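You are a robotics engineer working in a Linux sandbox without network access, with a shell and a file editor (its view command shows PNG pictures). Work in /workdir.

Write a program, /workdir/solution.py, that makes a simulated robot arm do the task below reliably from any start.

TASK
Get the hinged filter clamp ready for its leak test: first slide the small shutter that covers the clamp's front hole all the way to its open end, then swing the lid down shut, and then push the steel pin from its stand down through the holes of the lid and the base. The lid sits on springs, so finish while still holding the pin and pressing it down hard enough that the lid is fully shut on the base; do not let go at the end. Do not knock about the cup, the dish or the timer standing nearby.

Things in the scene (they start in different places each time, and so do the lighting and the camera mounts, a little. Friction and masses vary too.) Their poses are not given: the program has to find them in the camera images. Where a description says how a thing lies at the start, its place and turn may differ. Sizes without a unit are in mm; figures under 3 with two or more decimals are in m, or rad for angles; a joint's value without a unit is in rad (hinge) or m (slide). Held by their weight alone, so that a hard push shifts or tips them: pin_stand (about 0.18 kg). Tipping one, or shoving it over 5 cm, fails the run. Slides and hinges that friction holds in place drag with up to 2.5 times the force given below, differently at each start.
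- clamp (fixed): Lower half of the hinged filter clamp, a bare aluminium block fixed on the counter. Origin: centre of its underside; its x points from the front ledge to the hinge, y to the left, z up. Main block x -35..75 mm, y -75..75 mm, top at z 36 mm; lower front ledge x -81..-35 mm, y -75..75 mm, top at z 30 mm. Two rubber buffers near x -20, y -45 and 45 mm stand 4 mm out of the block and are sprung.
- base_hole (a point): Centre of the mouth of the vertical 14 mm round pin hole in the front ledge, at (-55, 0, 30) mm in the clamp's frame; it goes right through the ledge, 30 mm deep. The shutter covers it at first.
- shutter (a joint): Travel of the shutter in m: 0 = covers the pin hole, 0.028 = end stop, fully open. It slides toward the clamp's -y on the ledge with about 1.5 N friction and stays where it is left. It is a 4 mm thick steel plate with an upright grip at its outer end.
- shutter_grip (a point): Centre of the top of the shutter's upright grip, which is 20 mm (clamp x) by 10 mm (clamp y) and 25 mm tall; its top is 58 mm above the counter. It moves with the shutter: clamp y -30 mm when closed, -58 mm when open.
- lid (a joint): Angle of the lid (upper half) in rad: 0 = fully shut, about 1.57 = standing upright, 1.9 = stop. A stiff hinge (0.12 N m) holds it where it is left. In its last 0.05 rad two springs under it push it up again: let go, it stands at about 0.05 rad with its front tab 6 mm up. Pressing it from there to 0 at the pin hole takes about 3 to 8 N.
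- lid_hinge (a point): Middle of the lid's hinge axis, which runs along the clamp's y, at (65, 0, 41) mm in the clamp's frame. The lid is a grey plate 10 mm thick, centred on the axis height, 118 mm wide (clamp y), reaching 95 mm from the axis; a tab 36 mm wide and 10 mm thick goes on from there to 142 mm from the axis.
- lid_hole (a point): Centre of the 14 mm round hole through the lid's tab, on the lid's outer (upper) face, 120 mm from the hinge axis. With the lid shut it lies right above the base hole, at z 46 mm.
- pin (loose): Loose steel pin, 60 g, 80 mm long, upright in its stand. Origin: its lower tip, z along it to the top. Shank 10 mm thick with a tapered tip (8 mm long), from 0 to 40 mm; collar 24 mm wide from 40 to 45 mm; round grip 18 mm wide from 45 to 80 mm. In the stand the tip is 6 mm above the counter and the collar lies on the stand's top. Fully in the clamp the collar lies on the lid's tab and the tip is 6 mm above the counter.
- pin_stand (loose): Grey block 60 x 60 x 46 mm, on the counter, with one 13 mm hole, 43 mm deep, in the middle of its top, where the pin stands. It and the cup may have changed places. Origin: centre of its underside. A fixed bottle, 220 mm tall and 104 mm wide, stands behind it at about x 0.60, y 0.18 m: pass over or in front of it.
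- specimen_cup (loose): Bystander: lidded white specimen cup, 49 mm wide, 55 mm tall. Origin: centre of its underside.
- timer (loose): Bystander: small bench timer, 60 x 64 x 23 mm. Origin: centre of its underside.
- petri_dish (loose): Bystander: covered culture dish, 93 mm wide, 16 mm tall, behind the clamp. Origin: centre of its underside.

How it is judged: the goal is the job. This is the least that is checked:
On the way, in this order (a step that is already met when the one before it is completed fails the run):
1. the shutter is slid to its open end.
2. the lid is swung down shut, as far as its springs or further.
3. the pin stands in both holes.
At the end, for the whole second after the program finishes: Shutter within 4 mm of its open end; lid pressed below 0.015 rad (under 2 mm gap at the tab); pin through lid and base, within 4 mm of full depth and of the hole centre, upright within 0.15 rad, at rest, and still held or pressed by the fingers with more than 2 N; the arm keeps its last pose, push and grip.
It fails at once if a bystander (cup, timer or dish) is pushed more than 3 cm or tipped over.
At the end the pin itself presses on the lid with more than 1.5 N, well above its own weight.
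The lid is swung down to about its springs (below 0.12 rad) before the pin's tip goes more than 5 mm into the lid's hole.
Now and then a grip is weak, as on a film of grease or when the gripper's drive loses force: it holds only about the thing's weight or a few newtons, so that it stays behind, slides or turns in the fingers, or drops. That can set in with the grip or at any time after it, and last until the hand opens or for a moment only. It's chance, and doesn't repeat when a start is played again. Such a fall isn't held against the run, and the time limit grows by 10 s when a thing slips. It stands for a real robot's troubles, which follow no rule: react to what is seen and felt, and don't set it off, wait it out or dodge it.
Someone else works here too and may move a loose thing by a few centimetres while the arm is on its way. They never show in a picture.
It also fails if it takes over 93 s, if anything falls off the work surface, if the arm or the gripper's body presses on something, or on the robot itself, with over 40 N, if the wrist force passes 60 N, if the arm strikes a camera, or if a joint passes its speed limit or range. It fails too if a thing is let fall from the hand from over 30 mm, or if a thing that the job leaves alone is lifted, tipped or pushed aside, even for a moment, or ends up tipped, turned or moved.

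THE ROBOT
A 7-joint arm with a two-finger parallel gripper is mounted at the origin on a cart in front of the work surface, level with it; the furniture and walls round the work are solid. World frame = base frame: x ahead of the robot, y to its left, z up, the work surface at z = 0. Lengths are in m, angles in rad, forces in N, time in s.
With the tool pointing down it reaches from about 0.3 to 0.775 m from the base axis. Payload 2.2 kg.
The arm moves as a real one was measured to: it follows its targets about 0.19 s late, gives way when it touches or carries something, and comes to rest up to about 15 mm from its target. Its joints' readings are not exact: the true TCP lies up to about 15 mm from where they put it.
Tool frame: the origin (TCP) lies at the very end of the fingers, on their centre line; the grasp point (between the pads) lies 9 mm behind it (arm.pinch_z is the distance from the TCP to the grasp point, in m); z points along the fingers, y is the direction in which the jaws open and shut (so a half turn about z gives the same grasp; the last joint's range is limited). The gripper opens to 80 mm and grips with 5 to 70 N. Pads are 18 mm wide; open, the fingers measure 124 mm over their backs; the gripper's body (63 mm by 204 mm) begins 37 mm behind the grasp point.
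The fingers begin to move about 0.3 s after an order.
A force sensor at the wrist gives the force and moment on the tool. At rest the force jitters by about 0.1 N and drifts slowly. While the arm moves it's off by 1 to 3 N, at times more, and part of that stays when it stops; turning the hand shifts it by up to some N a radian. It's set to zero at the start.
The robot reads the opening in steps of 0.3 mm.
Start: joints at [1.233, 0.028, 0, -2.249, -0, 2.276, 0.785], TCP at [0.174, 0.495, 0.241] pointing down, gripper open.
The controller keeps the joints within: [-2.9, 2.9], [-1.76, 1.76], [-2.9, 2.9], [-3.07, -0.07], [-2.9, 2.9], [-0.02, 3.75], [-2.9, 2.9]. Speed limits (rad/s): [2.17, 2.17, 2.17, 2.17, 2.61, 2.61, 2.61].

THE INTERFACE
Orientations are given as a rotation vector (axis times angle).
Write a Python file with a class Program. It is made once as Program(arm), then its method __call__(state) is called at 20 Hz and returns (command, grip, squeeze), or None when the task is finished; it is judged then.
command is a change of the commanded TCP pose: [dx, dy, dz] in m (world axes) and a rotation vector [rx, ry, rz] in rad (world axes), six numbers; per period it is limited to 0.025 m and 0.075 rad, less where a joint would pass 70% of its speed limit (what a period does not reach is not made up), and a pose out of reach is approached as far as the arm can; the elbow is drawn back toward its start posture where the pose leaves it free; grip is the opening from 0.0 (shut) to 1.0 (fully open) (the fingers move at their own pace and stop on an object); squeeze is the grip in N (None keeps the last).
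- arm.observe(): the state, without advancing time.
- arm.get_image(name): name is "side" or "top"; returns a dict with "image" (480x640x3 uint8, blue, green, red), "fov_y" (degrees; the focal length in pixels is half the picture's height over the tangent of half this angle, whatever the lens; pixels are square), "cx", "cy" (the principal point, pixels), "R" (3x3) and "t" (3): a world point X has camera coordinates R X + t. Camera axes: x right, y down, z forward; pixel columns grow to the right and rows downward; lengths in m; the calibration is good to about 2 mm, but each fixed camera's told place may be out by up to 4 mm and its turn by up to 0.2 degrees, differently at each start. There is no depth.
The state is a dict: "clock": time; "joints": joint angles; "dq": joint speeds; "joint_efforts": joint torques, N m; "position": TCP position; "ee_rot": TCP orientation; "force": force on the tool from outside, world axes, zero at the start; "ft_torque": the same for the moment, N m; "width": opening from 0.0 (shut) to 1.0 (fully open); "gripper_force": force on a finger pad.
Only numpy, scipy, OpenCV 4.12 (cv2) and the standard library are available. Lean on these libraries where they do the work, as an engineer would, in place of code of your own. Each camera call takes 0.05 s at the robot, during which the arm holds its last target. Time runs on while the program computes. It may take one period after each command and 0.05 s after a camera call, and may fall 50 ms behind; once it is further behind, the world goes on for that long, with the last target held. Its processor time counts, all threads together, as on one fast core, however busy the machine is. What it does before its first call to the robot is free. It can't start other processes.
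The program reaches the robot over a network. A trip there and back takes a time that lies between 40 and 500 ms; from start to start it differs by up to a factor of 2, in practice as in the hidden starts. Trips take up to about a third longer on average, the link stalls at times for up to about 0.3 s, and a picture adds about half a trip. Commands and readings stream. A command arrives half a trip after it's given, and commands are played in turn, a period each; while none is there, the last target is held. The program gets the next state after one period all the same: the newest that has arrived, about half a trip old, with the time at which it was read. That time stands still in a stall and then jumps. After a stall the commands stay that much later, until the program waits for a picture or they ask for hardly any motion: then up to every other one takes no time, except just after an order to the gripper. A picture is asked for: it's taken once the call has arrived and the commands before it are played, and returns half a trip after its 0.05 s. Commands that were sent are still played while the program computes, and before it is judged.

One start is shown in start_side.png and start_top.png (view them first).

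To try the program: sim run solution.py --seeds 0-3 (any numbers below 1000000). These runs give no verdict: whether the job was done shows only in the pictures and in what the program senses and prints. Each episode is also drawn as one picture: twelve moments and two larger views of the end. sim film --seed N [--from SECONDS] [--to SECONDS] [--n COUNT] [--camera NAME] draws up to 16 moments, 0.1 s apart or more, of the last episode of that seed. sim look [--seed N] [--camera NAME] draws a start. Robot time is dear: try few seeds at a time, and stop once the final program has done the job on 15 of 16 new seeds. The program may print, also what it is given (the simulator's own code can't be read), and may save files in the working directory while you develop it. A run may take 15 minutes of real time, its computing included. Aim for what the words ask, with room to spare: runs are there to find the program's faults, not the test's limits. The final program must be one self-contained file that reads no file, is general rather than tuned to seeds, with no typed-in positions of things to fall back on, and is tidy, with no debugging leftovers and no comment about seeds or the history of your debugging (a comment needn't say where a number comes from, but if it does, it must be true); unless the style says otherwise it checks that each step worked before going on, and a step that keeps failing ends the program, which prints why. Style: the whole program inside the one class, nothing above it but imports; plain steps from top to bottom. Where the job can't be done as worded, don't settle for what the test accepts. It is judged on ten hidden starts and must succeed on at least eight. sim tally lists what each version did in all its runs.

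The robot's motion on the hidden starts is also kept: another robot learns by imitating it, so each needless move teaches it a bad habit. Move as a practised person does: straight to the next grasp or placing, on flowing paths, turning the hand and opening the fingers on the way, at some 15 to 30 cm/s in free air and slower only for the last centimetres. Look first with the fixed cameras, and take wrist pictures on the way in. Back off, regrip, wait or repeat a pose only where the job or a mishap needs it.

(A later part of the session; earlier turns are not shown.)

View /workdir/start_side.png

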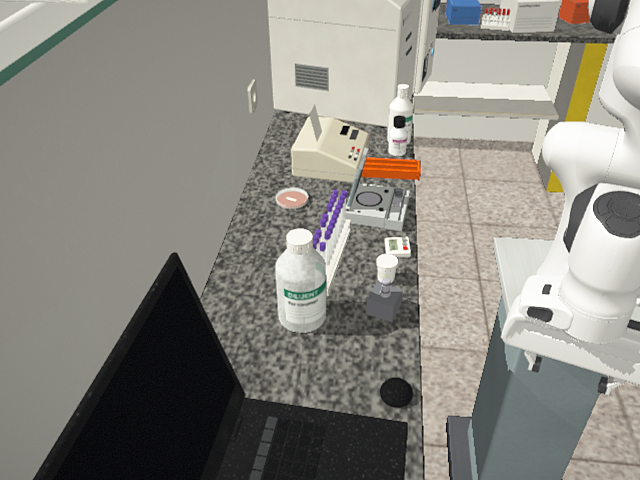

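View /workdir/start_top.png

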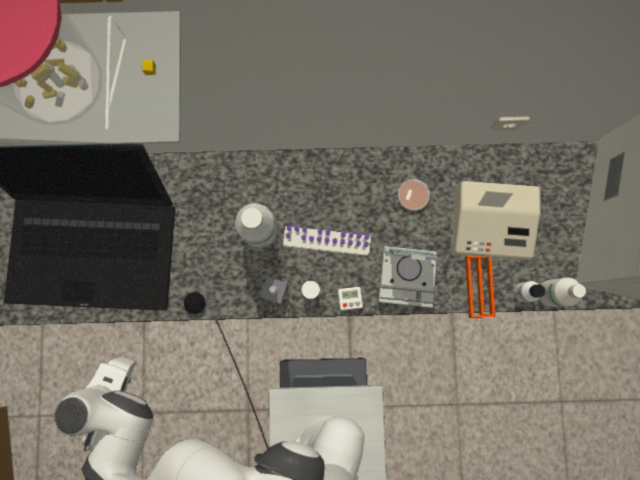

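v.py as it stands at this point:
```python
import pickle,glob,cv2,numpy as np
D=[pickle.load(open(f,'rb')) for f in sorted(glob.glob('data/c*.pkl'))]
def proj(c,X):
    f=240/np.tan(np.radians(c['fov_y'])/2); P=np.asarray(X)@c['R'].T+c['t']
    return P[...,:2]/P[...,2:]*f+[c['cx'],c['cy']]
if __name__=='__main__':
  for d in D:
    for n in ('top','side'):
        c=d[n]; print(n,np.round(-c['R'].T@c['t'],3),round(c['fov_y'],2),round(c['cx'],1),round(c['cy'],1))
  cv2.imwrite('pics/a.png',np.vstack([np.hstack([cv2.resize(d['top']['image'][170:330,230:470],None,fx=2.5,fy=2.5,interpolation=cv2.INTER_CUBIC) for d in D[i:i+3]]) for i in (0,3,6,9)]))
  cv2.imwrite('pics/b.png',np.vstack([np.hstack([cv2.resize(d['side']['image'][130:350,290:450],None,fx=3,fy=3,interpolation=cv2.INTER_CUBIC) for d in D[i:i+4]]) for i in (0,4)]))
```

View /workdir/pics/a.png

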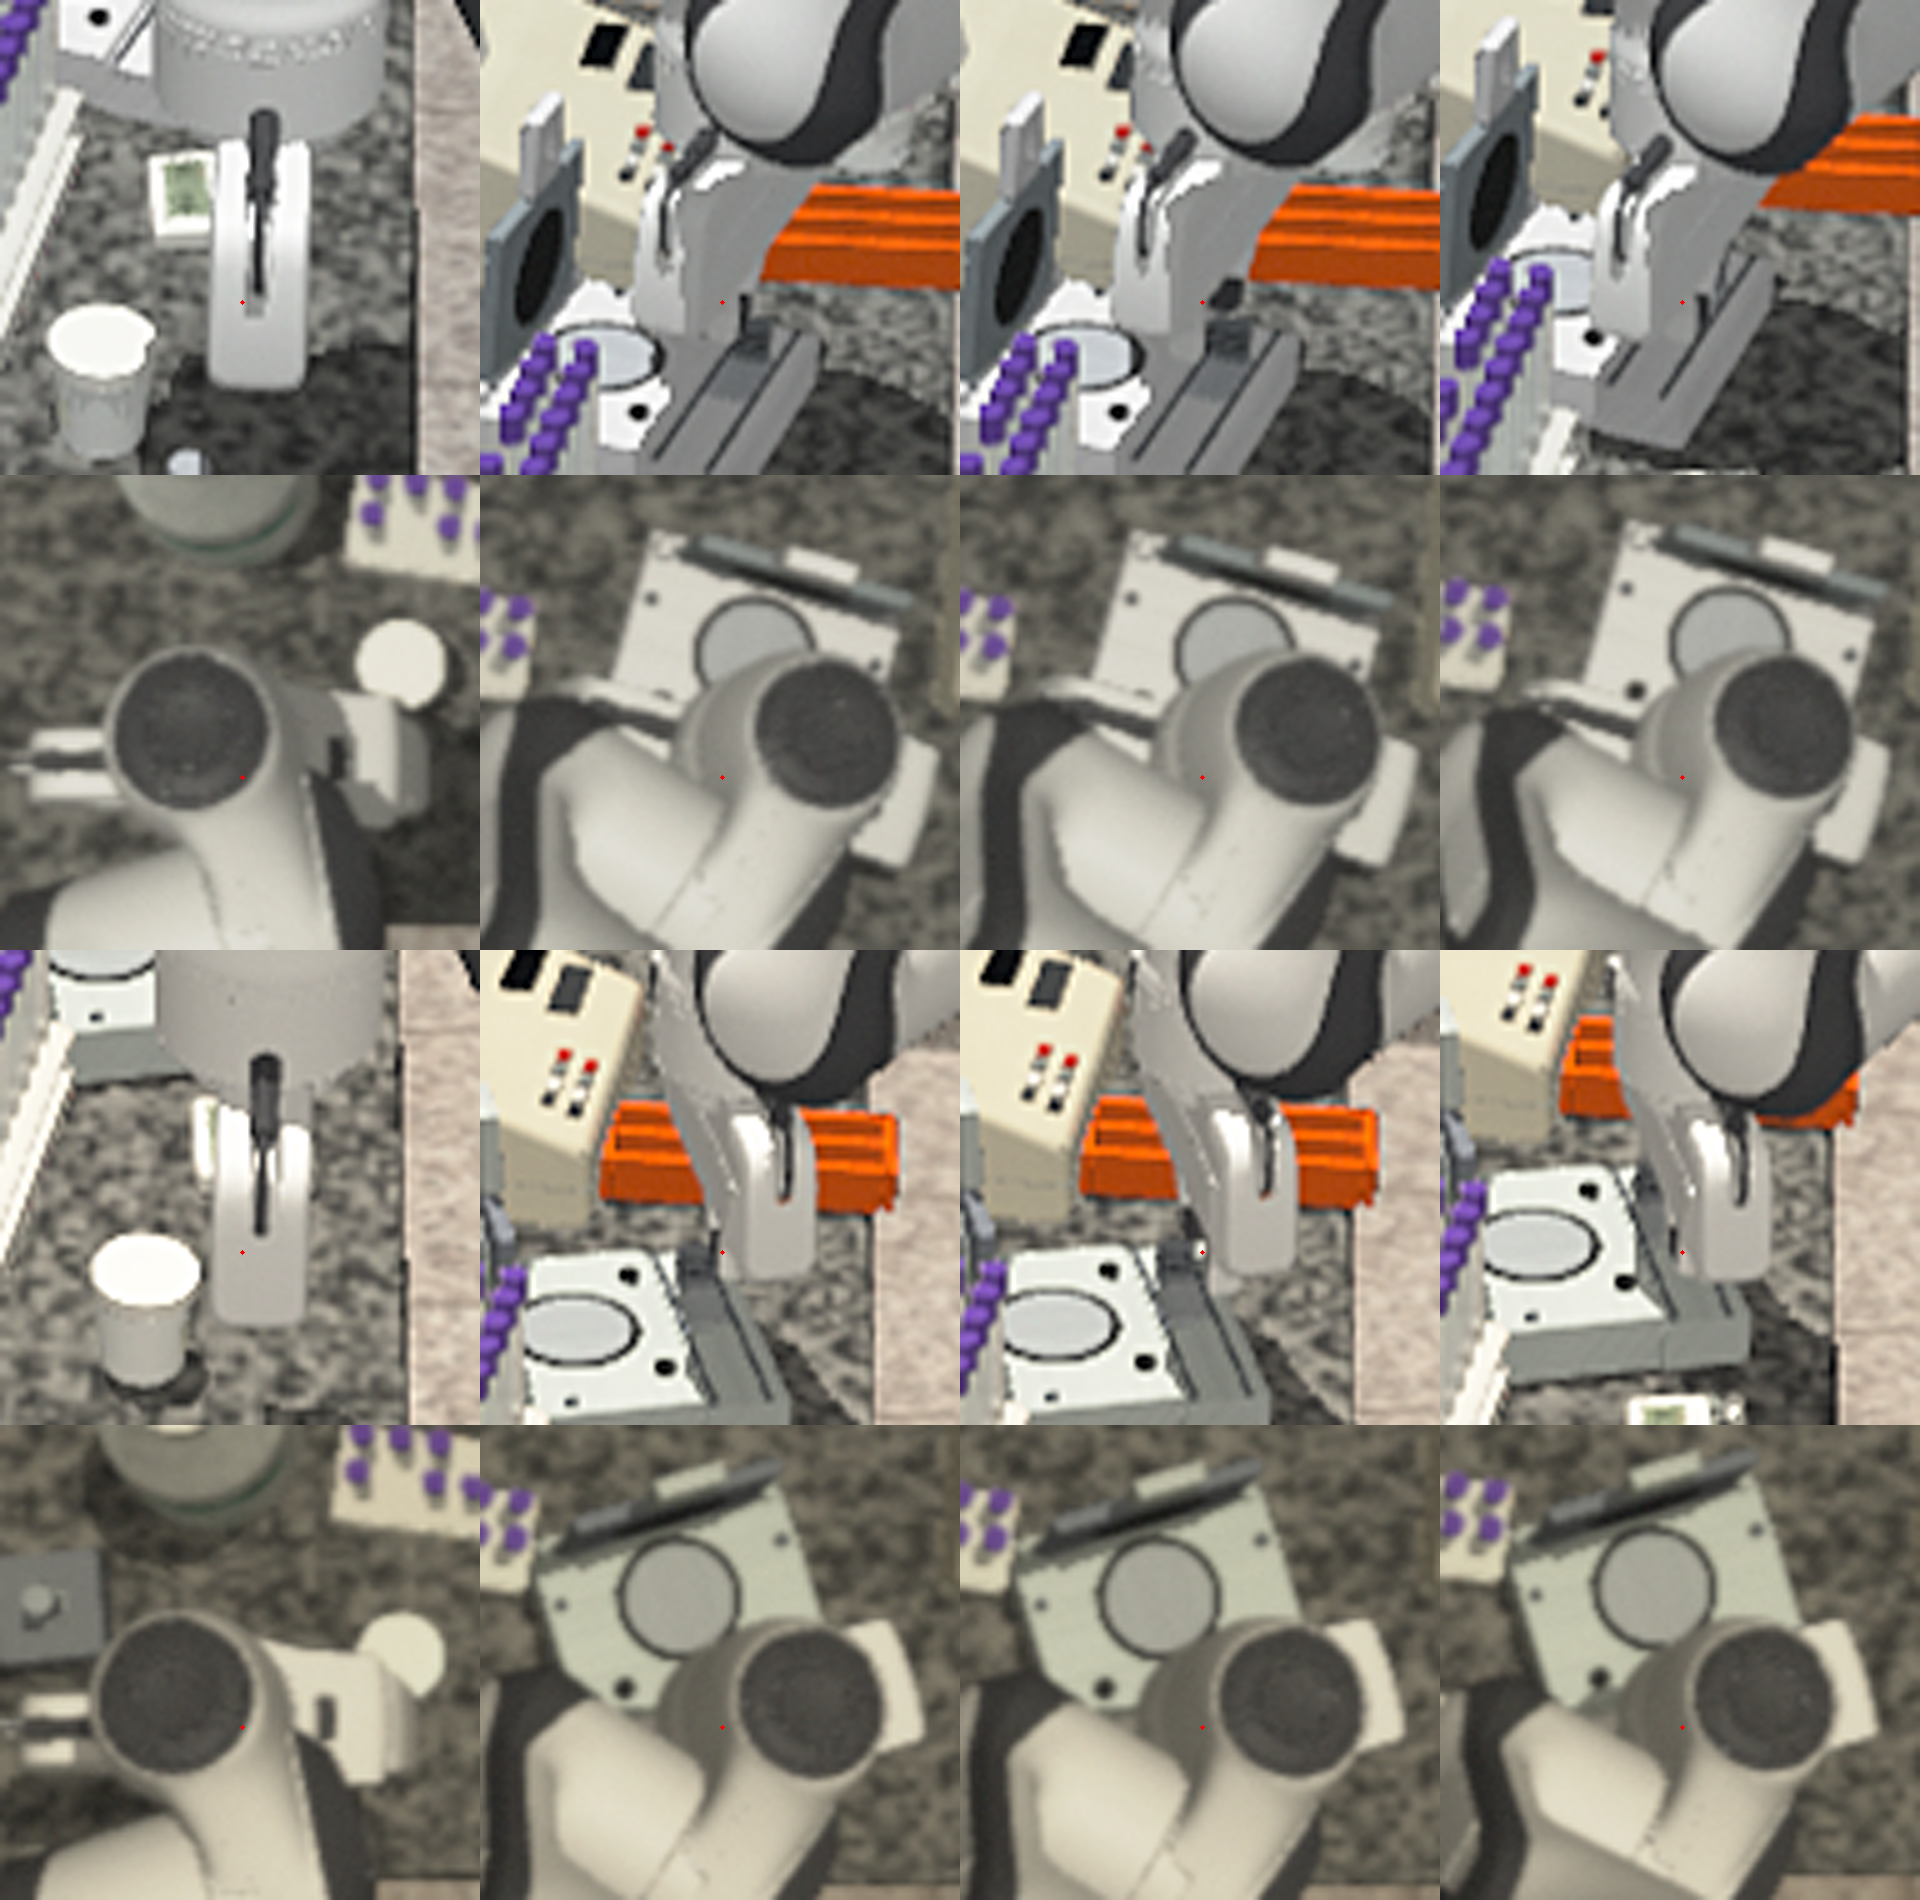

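```bash
cd /workdir; cat > k.py <<'E'
import pickle,glob,numpy as np
from scipy.spatial.transform import Rotation as Ro
np.set_printoptions(precision=1,suppress=True,linewidth=200)
DH=[(0,.333,0),(0,0,-1),(0,.316,1),(.0825,0,1),(-.0825,.384,-1),(0,0,1),(.088,0,1)]
def fk(q,L=.107+.1122):
    R=np.eye(3);p=np.zeros(3);Z=[];P=[]
    for (a,d,al),t in zip(DH,q):
        p=p+R[:,0]*a;R=R@Ro.from_euler('XZ',[al*np.pi/2,t]).as_matrix();p=p+R[:,2]*d;Z.append(R[:,2]);P.append(p)
    p=p+R[:,2]*L;Z=np.array(Z)
    return p,R@Ro.from_euler('z',-np.pi/4).as_matrix(),np.vstack([np.cross(Z,p-np.array(P)).T,Z.T])
if __name__=='__main__':
  L,P=pickle.load(open(sorted(glob.glob('data/e*.pkl'))[0],'rb'))
  for l in L[::200]: p,R,J=fk(l['joints']);print((p-l['position'])*1e3,(Ro.from_matrix(R)*Ro.from_rotvec(l['ee_rot']).inv()).as_rotvec()*1e3)
  for i in range(10,len(L),8):
    l=L[i];p,R,J=fk(l['joints'])
    e=np.r_[l['cmd']-l['position'],(Ro.from_rotvec(l['R'])*Ro.from_rotvec(l['ee_rot']).inv()).as_rotvec()]
    print('%.1f'%l['clock'],l['tag'],np.linalg.pinv(J)@e*1e3,(l['joints']-L[i-4]['joints'])*5e3,'%.3f'%l['joints'][2])
E
python3 k.py; cat > t.py <<'E'
from v import *
d=D[0]
cv2.imwrite('pics/a.png',np.hstack([cv2.resize(d['top']['image'][160:330,340:550],None,fx=5,fy=5,interpolation=cv2.INTER_CUBIC),cv2.resize(d['side']['image'][100:270,280:430],None,fx=5,fy=5,interpolation=cv2.INTER_CUBIC)]))
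E
python3 t.py
```

View /workdir/pics/a.png

```text
[ 0. -0.  0.] [-0. -0.  0.]
[-0. -0.  0.] [-0. -0.  0.]
[-0. -0.  0.] [-0.  0.  0.]
[-0. -0. -0.] [-0.  0.  0.]
0.9  [-22.1 -35.9 -23.1 -66.8   0.7  31.2  41.1] [ -3.8  -0.  -20.9  -1.9   0.    0.    0. ] -0.006
1.3  [ -62.4 -102.9  -63.9 -179.3   -4.1   96.5  111.2] [-123.7  -65.1 -115.8 -196.7   -0.    87.   145.4] -0.042
1.7  [-102.4  -78.4  -93.  -164.2  -29.7  108.6  135.6] [-317.7 -153.3 -235.3 -387.5   -1.3  234.5  251.3] -0.125
2.1  [-95.7  17.8 -85.4 -48.  -18.4  83.2  97.5] [-474.2   -6.8 -288.1 -240.2  -20.   254.5  234.9] -0.234
2.5  [-40.3  65.5 -40.7  25.6  31.2  45.3  42.3] [-353.5  155.2 -142.9   -0.6    0.1  164.3  135.1] -0.307
2.9  [-0.9 25.7  0.2 15.5 25.  19.9 18.2] [-172.6  126.7    0.3   79.5   54.    32.1   39.7] -0.316
3.3  [ 2.4 13.5  3.5  6.7 18.8 18.8 11.4] [-90.4   6.4 101.7   6.4  -0.    0.   23.4] -0.284
3.7  [ 2.3 13.   3.   6.4 14.8 18.9 12.5] [-85.5   0.   83.    0.5   0.   -0.    1.5] -0.248
4.1  [ 2.4 12.5  2.6  6.2 11.3 18.9 14.1] [-78.9   0.   78.8   0.4   0.    0.2   2.5] -0.216
4.9  [ 1.8 11.9  1.6  5.4  7.1 19.3 15. ] [-121.1   -0.   118.7    0.5    0.     0.3    2.8] -0.179
5.3  [-27.    5.3 -25.3 -18.1   5.5  36.2 -23.8] [-63.9   0.3  33.8  -0.    0.    0.7   0. ] -0.169
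5.7  [ -81.6   -0.6  -73.4  -52.8    9.5   65.  -117. ] [-237.6   17.8  -33.   -46.4    0.    63.9 -141.6] -0.175
6.1  [-113.1   54.1  -86.6    3.5   55.1   60.  -181.4] [-400.1   75.7 -192.   -25.7   23.4  104.3 -426.9] -0.243
6.5  [-115.8  120.8  -42.4   99.9   97.    19.3 -181.2] [-478.2  215.1  -97.2  175.2  185.7   29.6 -521.9] -0.297
6.9  [-74.7  89.5   8.5  94.3  69.1 -15.2 -92. ] [-403.7  299.4    1.5  314.7  124.4   -0.  -328. ] -0.300
7.3  [-23.3  23.5  17.7  32.7  31.3 -23.2 -29.7] [-207.5  140.1   88.2  157.9    3.1   -0.   -55.7] -0.271
7.7  [ -9.4   8.8   7.1  16.5  10.1 -21.9 -13.6] [-76.8   3.   82.2   9.6  -0.    0.1   0. ] -0.235
8.1  [ -1.3   6.9  -1.6  14.5  -4.1 -20.8  -1.8] [-76.   -0.   71.7   3.8 -12.4   0.    0.1] -0.204
8.5  [  3.2   5.2  -4.8  12.9  -6.2 -19.6   9.7] [-68.6  -0.   62.    2.8 -36.9   0.    0. ] -0.179
9.2  [  6.2   3.2  -6.7  11.1  -7.4 -18.3  17.2] [-110.    -0.   101.     4.3  -68.    -0.    38.2] -0.147
9.6  [  5.6   2.6  -6.7  10.6  -6.9 -17.9  16.5] [-41.8   0.   40.3   1.1 -29.7  -0.   21.9] -0.137
10.0  [  5.9   1.9  -6.7  10.   -6.9 -17.5  16.7] [-38.1   0.   36.1   1.1 -26.    0.   18.7] -0.123
10.4  [  6.    1.2  -6.7   9.3  -7.  -17.   16.7] [-39.5  -0.   37.    1.1 -26.4  -0.   18.6] -0.108
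11.2  [  6.3   0.5  -6.8   8.7  -7.2 -16.6  16.9] [-56.6  -0.   52.3   1.5 -35.9   0.   24.9] -0.091
11.6  [  6.1   0.2  -6.7   8.5  -7.  -16.4  16.6] [-27.6  -0.   25.5   0.5 -18.4  -0.   12.8] -0.082
12.0 probe [  6.    2.3  -6.5   8.5  -6.6 -14.   16.4] [-23.2   0.   21.9   0.4 -15.6   0.   11.1] -0.073
12.4 probe [ 5.  21.4 -4.9 10.4 -4.3  3.5 14.6] [-23.4   0.5  22.1  -0.  -11.2   0.    7.9] -0.065
12.8 probe [ 4.9 29.8 -4.2 12.9 -3.1 20.7 13.9] [-19.5  36.4  18.4   0.   -8.1   0.    5.4] -0.057
13.2 probe [ 4.7 33.5 -3.7 13.2 -2.  32.  13. ] [-15.1  40.9  14.6   8.2  -6.5  26.5   4.7] -0.051
13.6 probe [ 4.5 33.2 -3.5 13.6 -1.2 31.5 12.2] [-13.7  50.1  13.7   8.4  -6.4  41.4   4.8] -0.045
14.0 probe [ 4.2 33.6 -3.2 14.1 -0.3 31.6 11.5] [-11.5  49.9  11.6   9.6  -5.9  40.2   4.5] -0.040
14.4 probe [ 3.9 33.9 -2.8 14.6  0.5 31.6 10.8] [-9.3 48.5  9.3 10.4 -5.2 37.9  4. ] -0.036
14.8 probe [ 3.5 34.3 -2.3 15.2  1.4 31.5 10. ] [-8.2 51.1  8.1 12.1 -5.  38.8  3.8] -0.033
15.2 probe [ 2.3 51.1 -1.1 19.   2.  44.2  7.7] [-7.   0.6  6.2 -0.  -5.4 -0.   5.2] -0.031
15.6 probe [ 2.4 50.8 -1.2 19.   1.7 43.8  7.5] [-5.4 -0.   4.8  0.  -6.   0.1  5.5] -0.029
16.0 probe [ 2.3 50.8 -1.3 18.9  1.6 43.8  7.4] [-4.2  0.   3.7  0.  -4.8  0.   3.6] -0.027
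16.4 probe [ 2.3 50.7 -1.3 18.9  1.6 43.8  7.4] [-3.5  0.   3.1 -0.  -4.   0.1  3. ] -0.026
17.2 up [ 2.5 45.9 -1.6 17.8  1.3 40.1  7.6] [-6.1  0.   5.4  0.  -6.8  0.1  5. ] -0.024
17.6 up [  6.4 -56.1  -6.7  -6.1  -4.  -38.7  11.6] [-1.3 -3.   1.1  0.1 -3.2 -0.   2.5] -0.024
18.0 up [  7.8 -77.6  -9.2 -20.2  -7.6 -67.7  16. ] [  -0.4 -202.8    0.4    1.9   -5.7 -152.2    0. ] -0.023
18.4 up [  6.9 -18.   -7.3 -16.2  -8.  -19.1  17.1] [ -3.8 -63.    1.   -3.1  -3.4 -48.7   0.3] -0.023
18.8 up [  6.8 -18.   -7.1 -13.1  -7.7 -19.1  17.1] [-2.  -0.   2.2 -2.  -1.6  0.   1.3] -0.022
19.2 small [  7.6 -15.8  -6.9  -9.3  -7.9 -20.7  18.2] [-1.9 -0.   1.8 -0.  -1.2  0.   0.8] -0.021
19.6 small [  8.7  -9.8  -6.8   0.9  -8.3 -24.9  19.9] [-0.   0.   5.6 -0.  -2.3 -0.   7. ] -0.020
20.0 small [  9.1  -3.9  -7.   11.2  -8.8 -29.2  20.7] [ 0.  -0.   5.1 -0.  -2.1 -0.   6.8] -0.018
20.4 small [  9.6   2.1  -7.2  18.7  -9.3 -33.2  21.5] [-0.   0.   5.2 11.3 -2.  -1.1  7. ] -0.015
20.8 small [ 10.2   8.2  -7.2  22.9  -9.9 -32.4  22.4] [  0.    0.    5.   16.7  -2.  -14.6   7. ] -0.014
21.2 small [ 10.   12.   -7.4  23.1 -10.3 -29.5  22.1] [ -0.   -0.    4.5  15.2  -1.6 -13.5   6.3] -0.012
21.6 small [  9.4  11.1  -7.7  19.6 -10.4 -27.2  21.1] [-0.   2.9  0.4  3.4 -0.2 -0.9  0.7] -0.011
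22.0 small [  8.1   7.1  -7.9  13.  -10.1 -24.5  19.2] [ 0.   0.  -0.   0.1 -0.   0.   0. ] -0.011
22.4 small [  6.    1.   -8.4   2.7  -9.6 -20.3  16.3] [-0.  0. -0.  0.  0. -0. -0.] -0.011
22.8 small [  3.9  -5.   -8.8  -7.7  -9.1 -15.9  13.3] [-0.  -0.   0.   0.  -0.1 -0.5  0. ] -0.011
23.2 small [  3.  -11.1  -8.6 -16.6  -9.1 -11.5  10.7] [-6.7  0.  -0.  -6.7 -0.  -0.  -0. ] -0.011
23.6 small [  2.3 -17.   -8.3 -22.   -9.3  -7.2   8.1] [ -5.5  -0.   -0.  -11.4  -0.    0.   -0. ] -0.011
24.0 small [  2.9 -19.2  -7.5 -21.2  -9.5  -5.6   7.4] [ -5.9   0.    0.  -11.2  -1.1   0.   -0. ] -0.011
24.4 small [  3.9 -19.2  -6.8 -18.   -9.6  -5.6   7.8] [ -5.9  -0.    0.  -10.4  -1.7   0.   -0. ] -0.011
24.8 small [  7.6 -21.8  -5.8 -22.4 -10.1  -3.7  13. ] [ 0.   0.   0.  -0.4 -0.8 -0.   0. ] -0.011
25.2 small [ 11.4 -24.7  -4.9 -25.4 -10.2  -1.5  19.1] [ 0.  -0.   2.5 -6.4 -2.  -0.   0. ] -0.010
25.6 small [ 14.3 -26.8  -6.1 -27.5 -11.7   0.7  25.6] [-0.  -4.2  9.2 -8.3  0.  -0.   0. ] -0.007
26.0 small [ 16.5 -26.6  -6.8 -28.  -13.2   2.7  29.9] [  0.   -7.7   9.5 -11.   -2.3   0.   10.4] -0.003
26.4 small [ 16.9 -26.3  -6.8 -28.2 -13.7   4.7  30.6] [ 10.7  -7.5   2.9 -11.1  -1.5   0.   14.7] -0.001
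26.8 small [ 13.3 -23.7  -7.7 -24.5 -13.1   4.8  25.8] [ 12.   -7.6   1.4 -10.9  -1.    0.   14. ] -0.000
27.2 small [ 12.4 -22.7  -7.9 -23.1 -13.    4.5  24.5] [-0.  -0.7 -0.  -0.6 -0.  -0.   0.1] -0.000
27.6 small [  8.1 -19.9  -9.1 -18.2 -12.3   2.4  18.6] [-0. -0. -0.  0.  0.  0. -0.] -0.000
28.0 small [  3.8 -17.  -10.2 -13.4 -11.6   0.3  12.6] [-0. -0. -0.  0. -0.  0.  0.] -0.000
28.4 small [  0.7 -14.1  -9.7  -8.4 -10.6  -1.8   6.4] [-2.1  0.  -7.6 -0.   0.  -0.  -0. ] -0.002
28.8 small [ -1.2 -11.2  -9.   -3.4 -10.5  -3.9   0.9] [-15.3   0.   -3.5  -0.   -0.    0.   -0. ] -0.003
29.2 small [ -3.3  -8.6  -8.8   1.  -10.4  -5.8  -3.9] [-9.  -0.  -2.1  0.1 -0.  -0.  -0. ] -0.004
29.6 small [ -0.3  -8.6  -6.6  -0.3 -11.4  -5.8  -3.2] [-11.   -0.   -1.4   5.8  -0.    0.    0. ] -0.004
30.0 small [  0.3 -11.4  -6.2  -1.1 -11.6  -8.4  -2.9] [-0.1 -0.   0.  -0.  -0.4 -0.  -0. ] -0.004
30.4 small [  0.4 -18.7  -6.3  -2.9 -11.6 -15.3  -2.7] [-0.  -1.7 -0.   4.8 -0.4  0.   0. ] -0.004
30.8 small [  0.4 -23.2  -6.3  -3.5 -11.7 -22.4  -2.5] [  0.  -10.5   0.   -0.   -0.4   0.1  -0. ] -0.004
31.2 small [  0.3 -24.9  -6.4  -3.9 -11.8 -29.4  -2.3] [ -0.  -13.6  -0.   -0.   -0.4   0.   -0. ] -0.004
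31.6 small [  0.3 -26.9  -6.4  -4.3 -11.9 -36.6  -2.2] [ -0.  -13.1  -0.    0.   -0.4   0.    0. ] -0.004
31.8 small [  0.3 -27.7  -6.4  -4.4 -12.  -38.5  -2. ] [ 0.  -4.3 -0.   0.  -0.1 -4.1 -0. ] -0.004
32.4 small [  0.1 -18.2  -6.2  -4.1 -11.8 -29.6  -2.1] [ -0.2 -13.6  -0.    0.   -0.3 -12.4   0. ] -0.004
32.8 small [  0.1 -13.1  -6.   -3.9 -11.6 -24.8  -2.2] [-0.1 -0.  -0.   0.  -0.2 -0.1 -0. ] -0.004
33.2 small [  0.1  -5.7  -5.9  -3.6 -11.4 -17.7  -2.4] [-0.3 -0.  -0.1 -0.  -0.1 -0.  -0. ] -0.004
33.6 small [  0.1   1.8  -5.7  -3.2 -11.2 -10.6  -2.5] [-0.2 -0.   0.  -0.  -0.1  0.  -0. ] -0.004
34.0 small [  0.1   7.3  -5.6  -1.9 -11.   -3.5  -2.7] [-0.2  9.6 -0.  -1.3 -0.1 -0.  -0. ] -0.004
34.4 small [  0.1   9.   -5.5  -1.4 -10.8   3.6  -2.8] [-0.2 14.9  0.  -0.  -0.1  0.  -0. ] -0.004
34.8 small [  0.2   6.4  -5.5  -1.2 -10.7   6.2  -2.8] [-0.2 13.6 -0.  -0.  -0.1  0.  -0. ] -0.004
35.2 small [  0.2   4.9  -5.5  -1.1 -10.7   6.2  -2.8] [-0.   0.4 -0.   0.  -0.   0.   0. ] -0.004
35.6 small [  1.  -15.6  -5.8  13.7 -11.6 -29.1  -1.3] [-0.1 -0.  -0.   0.  -0.1  0.   0. ] -0.004
36.0 small [   3.9  -98.2   -6.8   68.7  -15.2 -176.     5.7] [  -0.   -41.4    0.   102.7   -2.9 -104.3   -0. ] -0.004
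36.4 small [   3.8  -59.5   -4.    91.8  -16.3 -161.6    9.6] [   0.  -221.6   -0.   304.1   -0.8 -516.     0. ] -0.004
36.8 small [  3.   -5.1  -2.2  27.5 -14.9 -48.8   8.5] [   0.   -63.    -0.   218.6   -0.2 -268.7   -0. ] -0.004
37.2 small [  5.8  49.6  -0.2  73.8 -14.7 -41.   13.4] [-0.  -0.   0.1  4.  -1.4 -5.4  0. ] -0.004
37.6 small [ 12.9 163.6   2.2 207.  -16.9 -65.3  28. ] [  0.4 170.9  16.2 246.6   0.  -60.5  -0. ] -0.001
38.0 small [ 14.1 131.4  -3.6 182.  -16.1 -70.4  32.1] [  27.1  410.     2.6  543.8    0.  -143.8   13. ] 0.002
38.4 small [ 10.1  32.8  -6.8  55.2 -13.1 -38.9  23.9] [ 10.7 219.6   0.  302.   -0.9 -87.9  11.5] 0.002
38.8 small [  9.8  15.3  -7.   28.8 -12.7 -30.2  23. ] [  0.    7.9   0.   20.6   0.  -11.3   0.4] 0.002
39.2 small [  9.8  15.3  -7.   28.3 -12.7 -29.8  23. ] [ 0.   0.  -0.  -0.   0.  -0.1  0. ] 0.002
```

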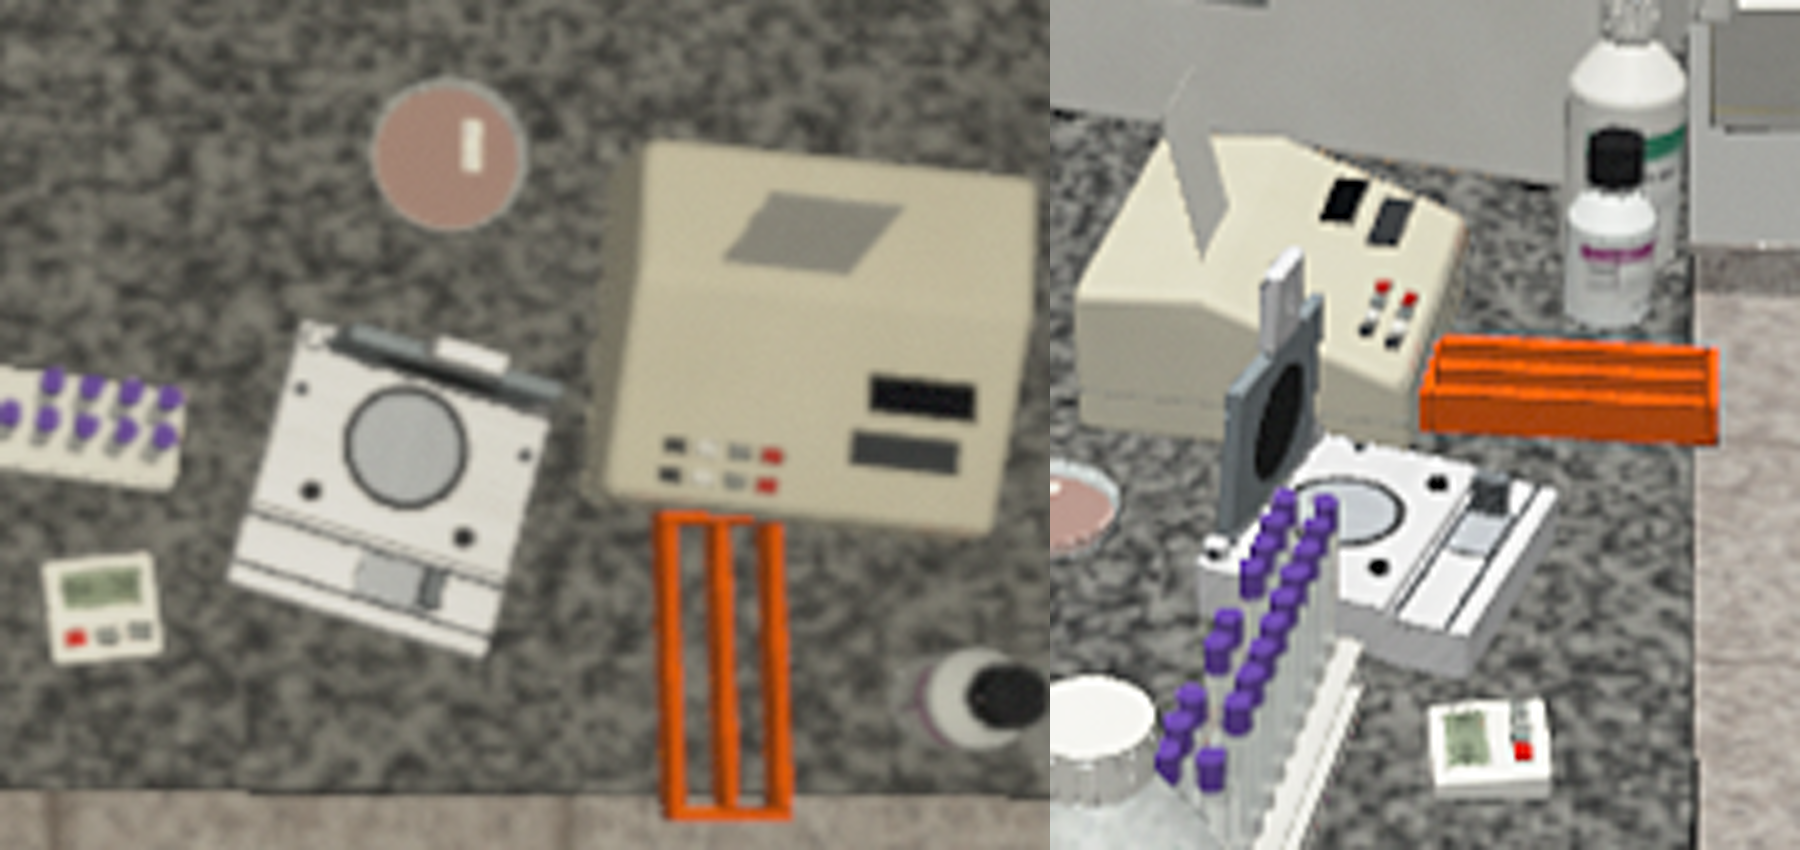

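```bash
cd /workdir; cat > t.py <<'E'
from v import *
from k import *
from scipy.optimize import least_squares
d=D[0]
for nm,a,b in [('tube',(165,436),(1326,502)),('pr front',(610,490),(1405,385)),('pr top',(640,275),(1205,300)),('orange',(665,815),(1715,398)),('tab',(470,352),(1285,260))]:
    a=(np.array(a)+.5)/5-.5+[340,160];b=(np.array(b)-[1050,0]+.5)/5-.5+[280,100]
    r=least_squares(lambda X:np.r_[proj(d['top'],X)-a,proj(d['side'],X)-b],[.5,-.2,.1]);print(nm,r.x*1e3,r.fun)
L,P=pickle.load(open(sorted(glob.glob('data/e*.pkl'))[0],'rb'))
Kq=np.diag([40,30,50,25,35,25,10]);Kx=np.diag([750,750,750,15,15,15])
np.set_printoptions(precision=2)
for i in range(250,len(L),10):
    l=L[i];p,R,J=fk(l['joints']);lc=L[i-2]
    e=np.r_[lc['cmd']-l['position'],(Ro.from_rotvec(lc['R'])*Ro.from_rotvec(l['ee_rot']).inv()).as_rotvec()]
    dq=np.linalg.pinv(J)@e
    Jf=fk(l['joints'],.107)[2]
    print('%.1f'%l['clock'],l['tag'],(Kq+Jf.T@Kx@Jf)@dq,np.round((L[i+2]['joints']-L[i-2]['joints'])*5e3).astype(int), l['joint_efforts'])
E
python3 t.py
```

```text
tube [ 535.5 -118.3  127.6] [ 0.   0.9 -0.8 -0.1]
pr front [ 515.2 -377.4   44.2] [ 0.   1.  -1.  -0.1]
pr top [ 631.4 -387.    88. ] [ 0.   0.8 -0.8 -0.1]
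orange [ 335.4 -406.2   29.1] [-0.   0.5 -0.5 -0.1]
tab [ 573.6 -273.5  176.7] [ 0.   1.3 -1.3 -0.2]
14.0 probe [ 0.13  3.47 -0.19 -0.29  0.07  0.64  0.27] [-11  50  11  10  -6  40   4] [ -0.97 -34.42   0.57  15.75  -0.53   2.87   0.34]
14.5 probe [ 0.11  3.43 -0.17 -0.24  0.12  0.63  0.26] [-9 51  9 11 -5 39  4] [ -0.96 -34.77   0.62  15.45  -0.53   2.88   0.36]
15.0 probe [ 0.06  5.26 -0.08 -1.11  0.14  0.54  0.21] [-6  0  5  0 -5  0  8] [ -0.99 -33.16   0.7   14.67  -0.56   2.93   0.29]
15.5 probe [ 0.05  7.53 -0.02 -2.15  0.14  0.46  0.19] [-5  0  5  0 -6  0  5] [ -1.02 -31.23   0.73  14.03  -0.55   3.05   0.29]
16.0 probe [ 0.05  7.52 -0.03 -2.15  0.14  0.46  0.19] [-4  0  3  0 -4  0  3] [ -1.03 -31.25   0.75  14.01  -0.55   3.04   0.3 ]
16.5 probe [ 0.04  7.52 -0.04 -2.15  0.14  0.47  0.19] [-4  0  3  0 -4  0  3] [ -1.03 -31.25   0.77  14.01  -0.55   3.04   0.3 ]
17.4 up [ 0.07  4.1  -0.13 -0.56  0.1   0.58  0.19] [-1  0  1  0 -3  0  2] [ -1.03 -31.77   0.77  14.2   -0.55   3.     0.3 ]
17.9 up [  0.11 -14.89  -0.78   6.62  -0.11   0.07   0.29] [   0 -203    0    2   -6 -152    0] [ -0.97 -38.57   0.76  16.14  -0.53   1.37   0.34]
18.4 up [ 0.11 -0.59 -0.55 -1.91 -0.18 -1.06  0.32] [ -3 -11   2 -10  -3  -7   1] [ -0.94 -35.15   0.75  15.23  -0.48   1.35   0.36]
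18.9 up [ 0.1  -1.18 -0.55 -1.14 -0.17 -0.85  0.32] [-2  0  2  0 -1  0  1] [ -0.96 -35.37   0.77  15.53  -0.48   1.46   0.35]
19.4 small [ 0.47 -1.25 -0.21 -0.44 -0.2  -0.78  0.34] [ 0  0  4  0 -2  0  5] [ -0.88 -35.36   0.82  15.77  -0.49   1.46   0.34]
19.9 small [ 0.57 -1.39 -0.14  0.96 -0.23 -0.62  0.35] [ 0  0  5  0 -2  0  7] [ -0.77 -35.32   0.81  16.69  -0.48   1.48   0.34]
20.4 small [ 0.71 -1.01 -0.04  1.69 -0.26 -0.65  0.36] [ 0  0  5 13 -2 -6  7] [ -0.61 -34.93   0.83  17.03  -0.49   1.34   0.36]
20.9 small [ 0.89 -0.02  0.12  1.59 -0.3  -0.7   0.37] [  0   0   5  17  -2 -15   7] [ -0.44 -34.42   0.86  17.13  -0.47   1.36   0.36]
21.4 small [ 0.72  0.93 -0.05  0.89 -0.31 -0.79  0.36] [ 0  3  2  8  0 -4  2] [ -0.33 -34.06   0.84  17.16  -0.48   1.35   0.36]
21.9 small [ 0.63  0.85 -0.14  0.74 -0.31 -0.79  0.35] [0 0 0 0 0 0 0] [ -0.32 -34.15   0.86  17.22  -0.46   1.36   0.36]
22.4 small [-0.19  0.97 -0.89 -0.66 -0.25 -0.94  0.32] [0 0 0 0 0 0 0] [ -0.67 -34.2    0.57  16.61  -0.44   1.36   0.32]
22.9 small [-0.96  1.08 -1.6  -2.04 -0.2  -1.08  0.28] [-2  0  0  0  0  0  0] [ -1.01 -34.22   0.27  15.86  -0.43   1.36   0.29]
23.4 small [-1.01  0.45 -1.61 -2.46 -0.25 -0.96  0.2 ] [ -6   0   0 -12   0   0   0] [ -0.96 -34.76   0.26  15.7   -0.46   1.57   0.21]
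23.9 small [-1.   -0.57 -1.55 -2.25 -0.28 -0.68  0.13] [ -6   0   0 -11  -1   0   0] [ -0.97 -35.34   0.24  15.62  -0.47   1.79   0.13]
24.4 small [-0.43 -1.38 -0.97 -1.19 -0.33 -0.39  0.11] [ -6   0   0 -10  -2   0   0] [ -0.92 -35.65   0.28  15.57  -0.47   1.91   0.09]
24.9 small [ 0.71 -1.41  0.1  -1.58 -0.38 -0.42  0.16] [ 0  0  0 -4 -2  0  0] [ -0.55 -35.74   0.64  15.51  -0.47   1.93   0.14]
25.4 small [ 1.75 -1.91  0.99 -1.53 -0.42 -0.29  0.29] [ 0 -2 10 -7  0  0  0] [  0.   -36.02   0.9   15.49  -0.46   2.05   0.28]
25.9 small [ 2.26 -1.95  1.32 -1.57 -0.48 -0.21  0.4 ] [  0  -8   9 -11  -2   0  10] [  0.4  -35.84   0.96  15.47  -0.47   2.13   0.36]
26.4 small [ 2.44 -1.93  1.47 -1.56 -0.52 -0.12  0.41] [ 12  -7   2 -11  -1   0  15] [  0.5  -35.71   0.99  15.42  -0.49   2.2    0.33]
26.9 small [ 1.56 -1.93  0.64 -1.22 -0.47 -0.02  0.38] [ 3 -3  0 -3  0  0  2] [  0.42 -35.56   0.88  15.41  -0.47   2.25   0.35]
27.4 small [ 1.05 -1.92  0.17 -1.   -0.44  0.01  0.35] [0 0 0 0 0 0 0] [  0.39 -35.56   0.81  15.43  -0.47   2.26   0.34]
27.9 small [-0.59 -1.99 -1.37 -0.33 -0.34  0.09  0.28] [0 0 0 0 0 0 0] [ -0.56 -35.56  -0.06  15.87  -0.38   2.28   0.27]
28.4 small [-1.58 -2.05 -2.2   0.35 -0.29  0.17  0.16] [-4  0 -4  0  0  0  0] [ -0.99 -35.54  -0.27  16.3   -0.39   2.3    0.13]
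28.9 small [-2.1  -2.12 -2.6   1.03 -0.31  0.24  0.03] [-3  0 -1  0  0  0  0] [ -0.99 -35.53  -0.31  16.57  -0.39   2.3    0.02]
29.4 small [-1.91 -2.11 -2.32  1.45 -0.4   0.27 -0.1 ] [-11   0  -1   4   0   0   0] [ -0.94 -35.45  -0.28  16.9   -0.47   2.28  -0.13]
29.9 small [-1.01 -1.78 -1.41  1.02 -0.51  0.15 -0.14] [0 0 0 0 0 0 0] [ -0.91 -35.34  -0.2   16.88  -0.48   2.24  -0.2 ]
30.4 small [-1.02 -3.17 -1.42  1.6  -0.5   0.1  -0.14] [ 0 -4  0  5  0  0  0] [ -0.91 -35.62  -0.17  16.88  -0.49   2.11  -0.18]
30.9 small [-1.03 -3.77 -1.43  1.72 -0.51 -0.15 -0.13] [  0 -15   0   0   0   0   0] [ -0.91 -35.58  -0.16  16.84  -0.46   1.83  -0.19]
31.4 small [-1.04 -3.76 -1.44  1.41 -0.51 -0.52 -0.13] [  0 -14   0   0   0   0   0] [ -0.94 -35.5   -0.14  16.75  -0.47   1.49  -0.19]
31.8 small [-1.05 -4.05 -1.45  1.4  -0.51 -0.73 -0.12] [ 0 -4  0  0  0 -4  0] [ -0.94 -35.44  -0.14  16.8   -0.48   1.36  -0.18]
32.4 small [-1.06 -2.29 -1.44  0.37 -0.51 -0.8  -0.12] [ 0 -7  0  0  0 -6  0] [ -0.95 -35.13  -0.12  16.78  -0.47   1.34  -0.18]
32.9 small [-1.04 -1.27 -1.41 -0.2  -0.5  -0.83 -0.12] [0 0 0 0 0 0 0] [ -0.95 -34.91  -0.11  16.65  -0.44   1.37  -0.17]
33.4 small [-1.01  0.61 -1.36 -1.26 -0.49 -0.88 -0.13] [0 0 0 0 0 0 0] [ -0.95 -33.8   -0.1   16.1   -0.47   1.45  -0.17]
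33.9 small [-0.98  2.13 -1.32 -1.96 -0.48 -0.82 -0.13] [ 0 10  0 -1  0  0  0] [ -0.95 -33.07  -0.09  15.86  -0.48   1.65  -0.17]
34.4 small [-0.96  2.09 -1.3  -1.63 -0.48 -0.43 -0.13] [ 0 13  0  0  0  0  0] [ -0.95 -33.26  -0.09  15.99  -0.46   2.01  -0.17]
34.9 small [-0.93  1.3  -1.27 -0.9  -0.47 -0.06 -0.13] [0 8 0 0 0 0 0] [ -0.95 -33.46  -0.08  16.15  -0.47   2.27  -0.19]
35.4 small [-0.93  1.12 -1.27 -0.76 -0.47 -0.03 -0.13] [0 0 0 0 0 0 0] [ -0.95 -33.4   -0.09  16.11  -0.46   2.27  -0.17]
35.9 small [ -0.47 -15.98  -0.96  13.01  -0.58   0.54  -0.08] [   0  -41    0  103   -3 -104    0] [ -0.73 -37.2    0.14  18.39  -0.45   1.37  -0.15]
36.4 small [  0.18 -20.8   -0.21  18.54  -0.69   0.59   0.02] [   0 -191    0  304   -1 -481    0] [ -0.34 -35.41   0.4   19.8   -0.35   1.35  -0.08]
36.9 small [ 0.23 -2.23 -0.03  2.   -0.66 -0.74  0.05] [  0  -6   0  93  -1 -94   0] [ -0.17 -34.87   0.51  20.7   -0.27   1.29  -0.04]
37.4 small [ 2.3   4.62  1.96  6.38 -0.57  0.35  0.14] [  0  85   9 143   0 -41   0] [  0.34 -33.23   0.91  22.07  -0.22   1.4    0.04]
37.9 small [ 3.53  9.15  2.6   8.55 -0.48  0.52  0.47] [  27  410    3  544    0 -144   13] [  0.48 -38.42   1.03  22.11  -0.19   1.36   0.35]
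38.4 small [ 1.41  1.55  0.44  2.52 -0.46 -0.55  0.42] [  5 143   0 197   0 -57   6] [  0.3  -44.04   0.99  22.31  -0.18   1.34   0.34]
38.9 small [ 1.29  0.79  0.33  1.01 -0.46 -0.74  0.41] [ 0  0  0  3  0 -2  0] [  0.39 -43.68   0.95  22.48  -0.15   1.36   0.34]
```

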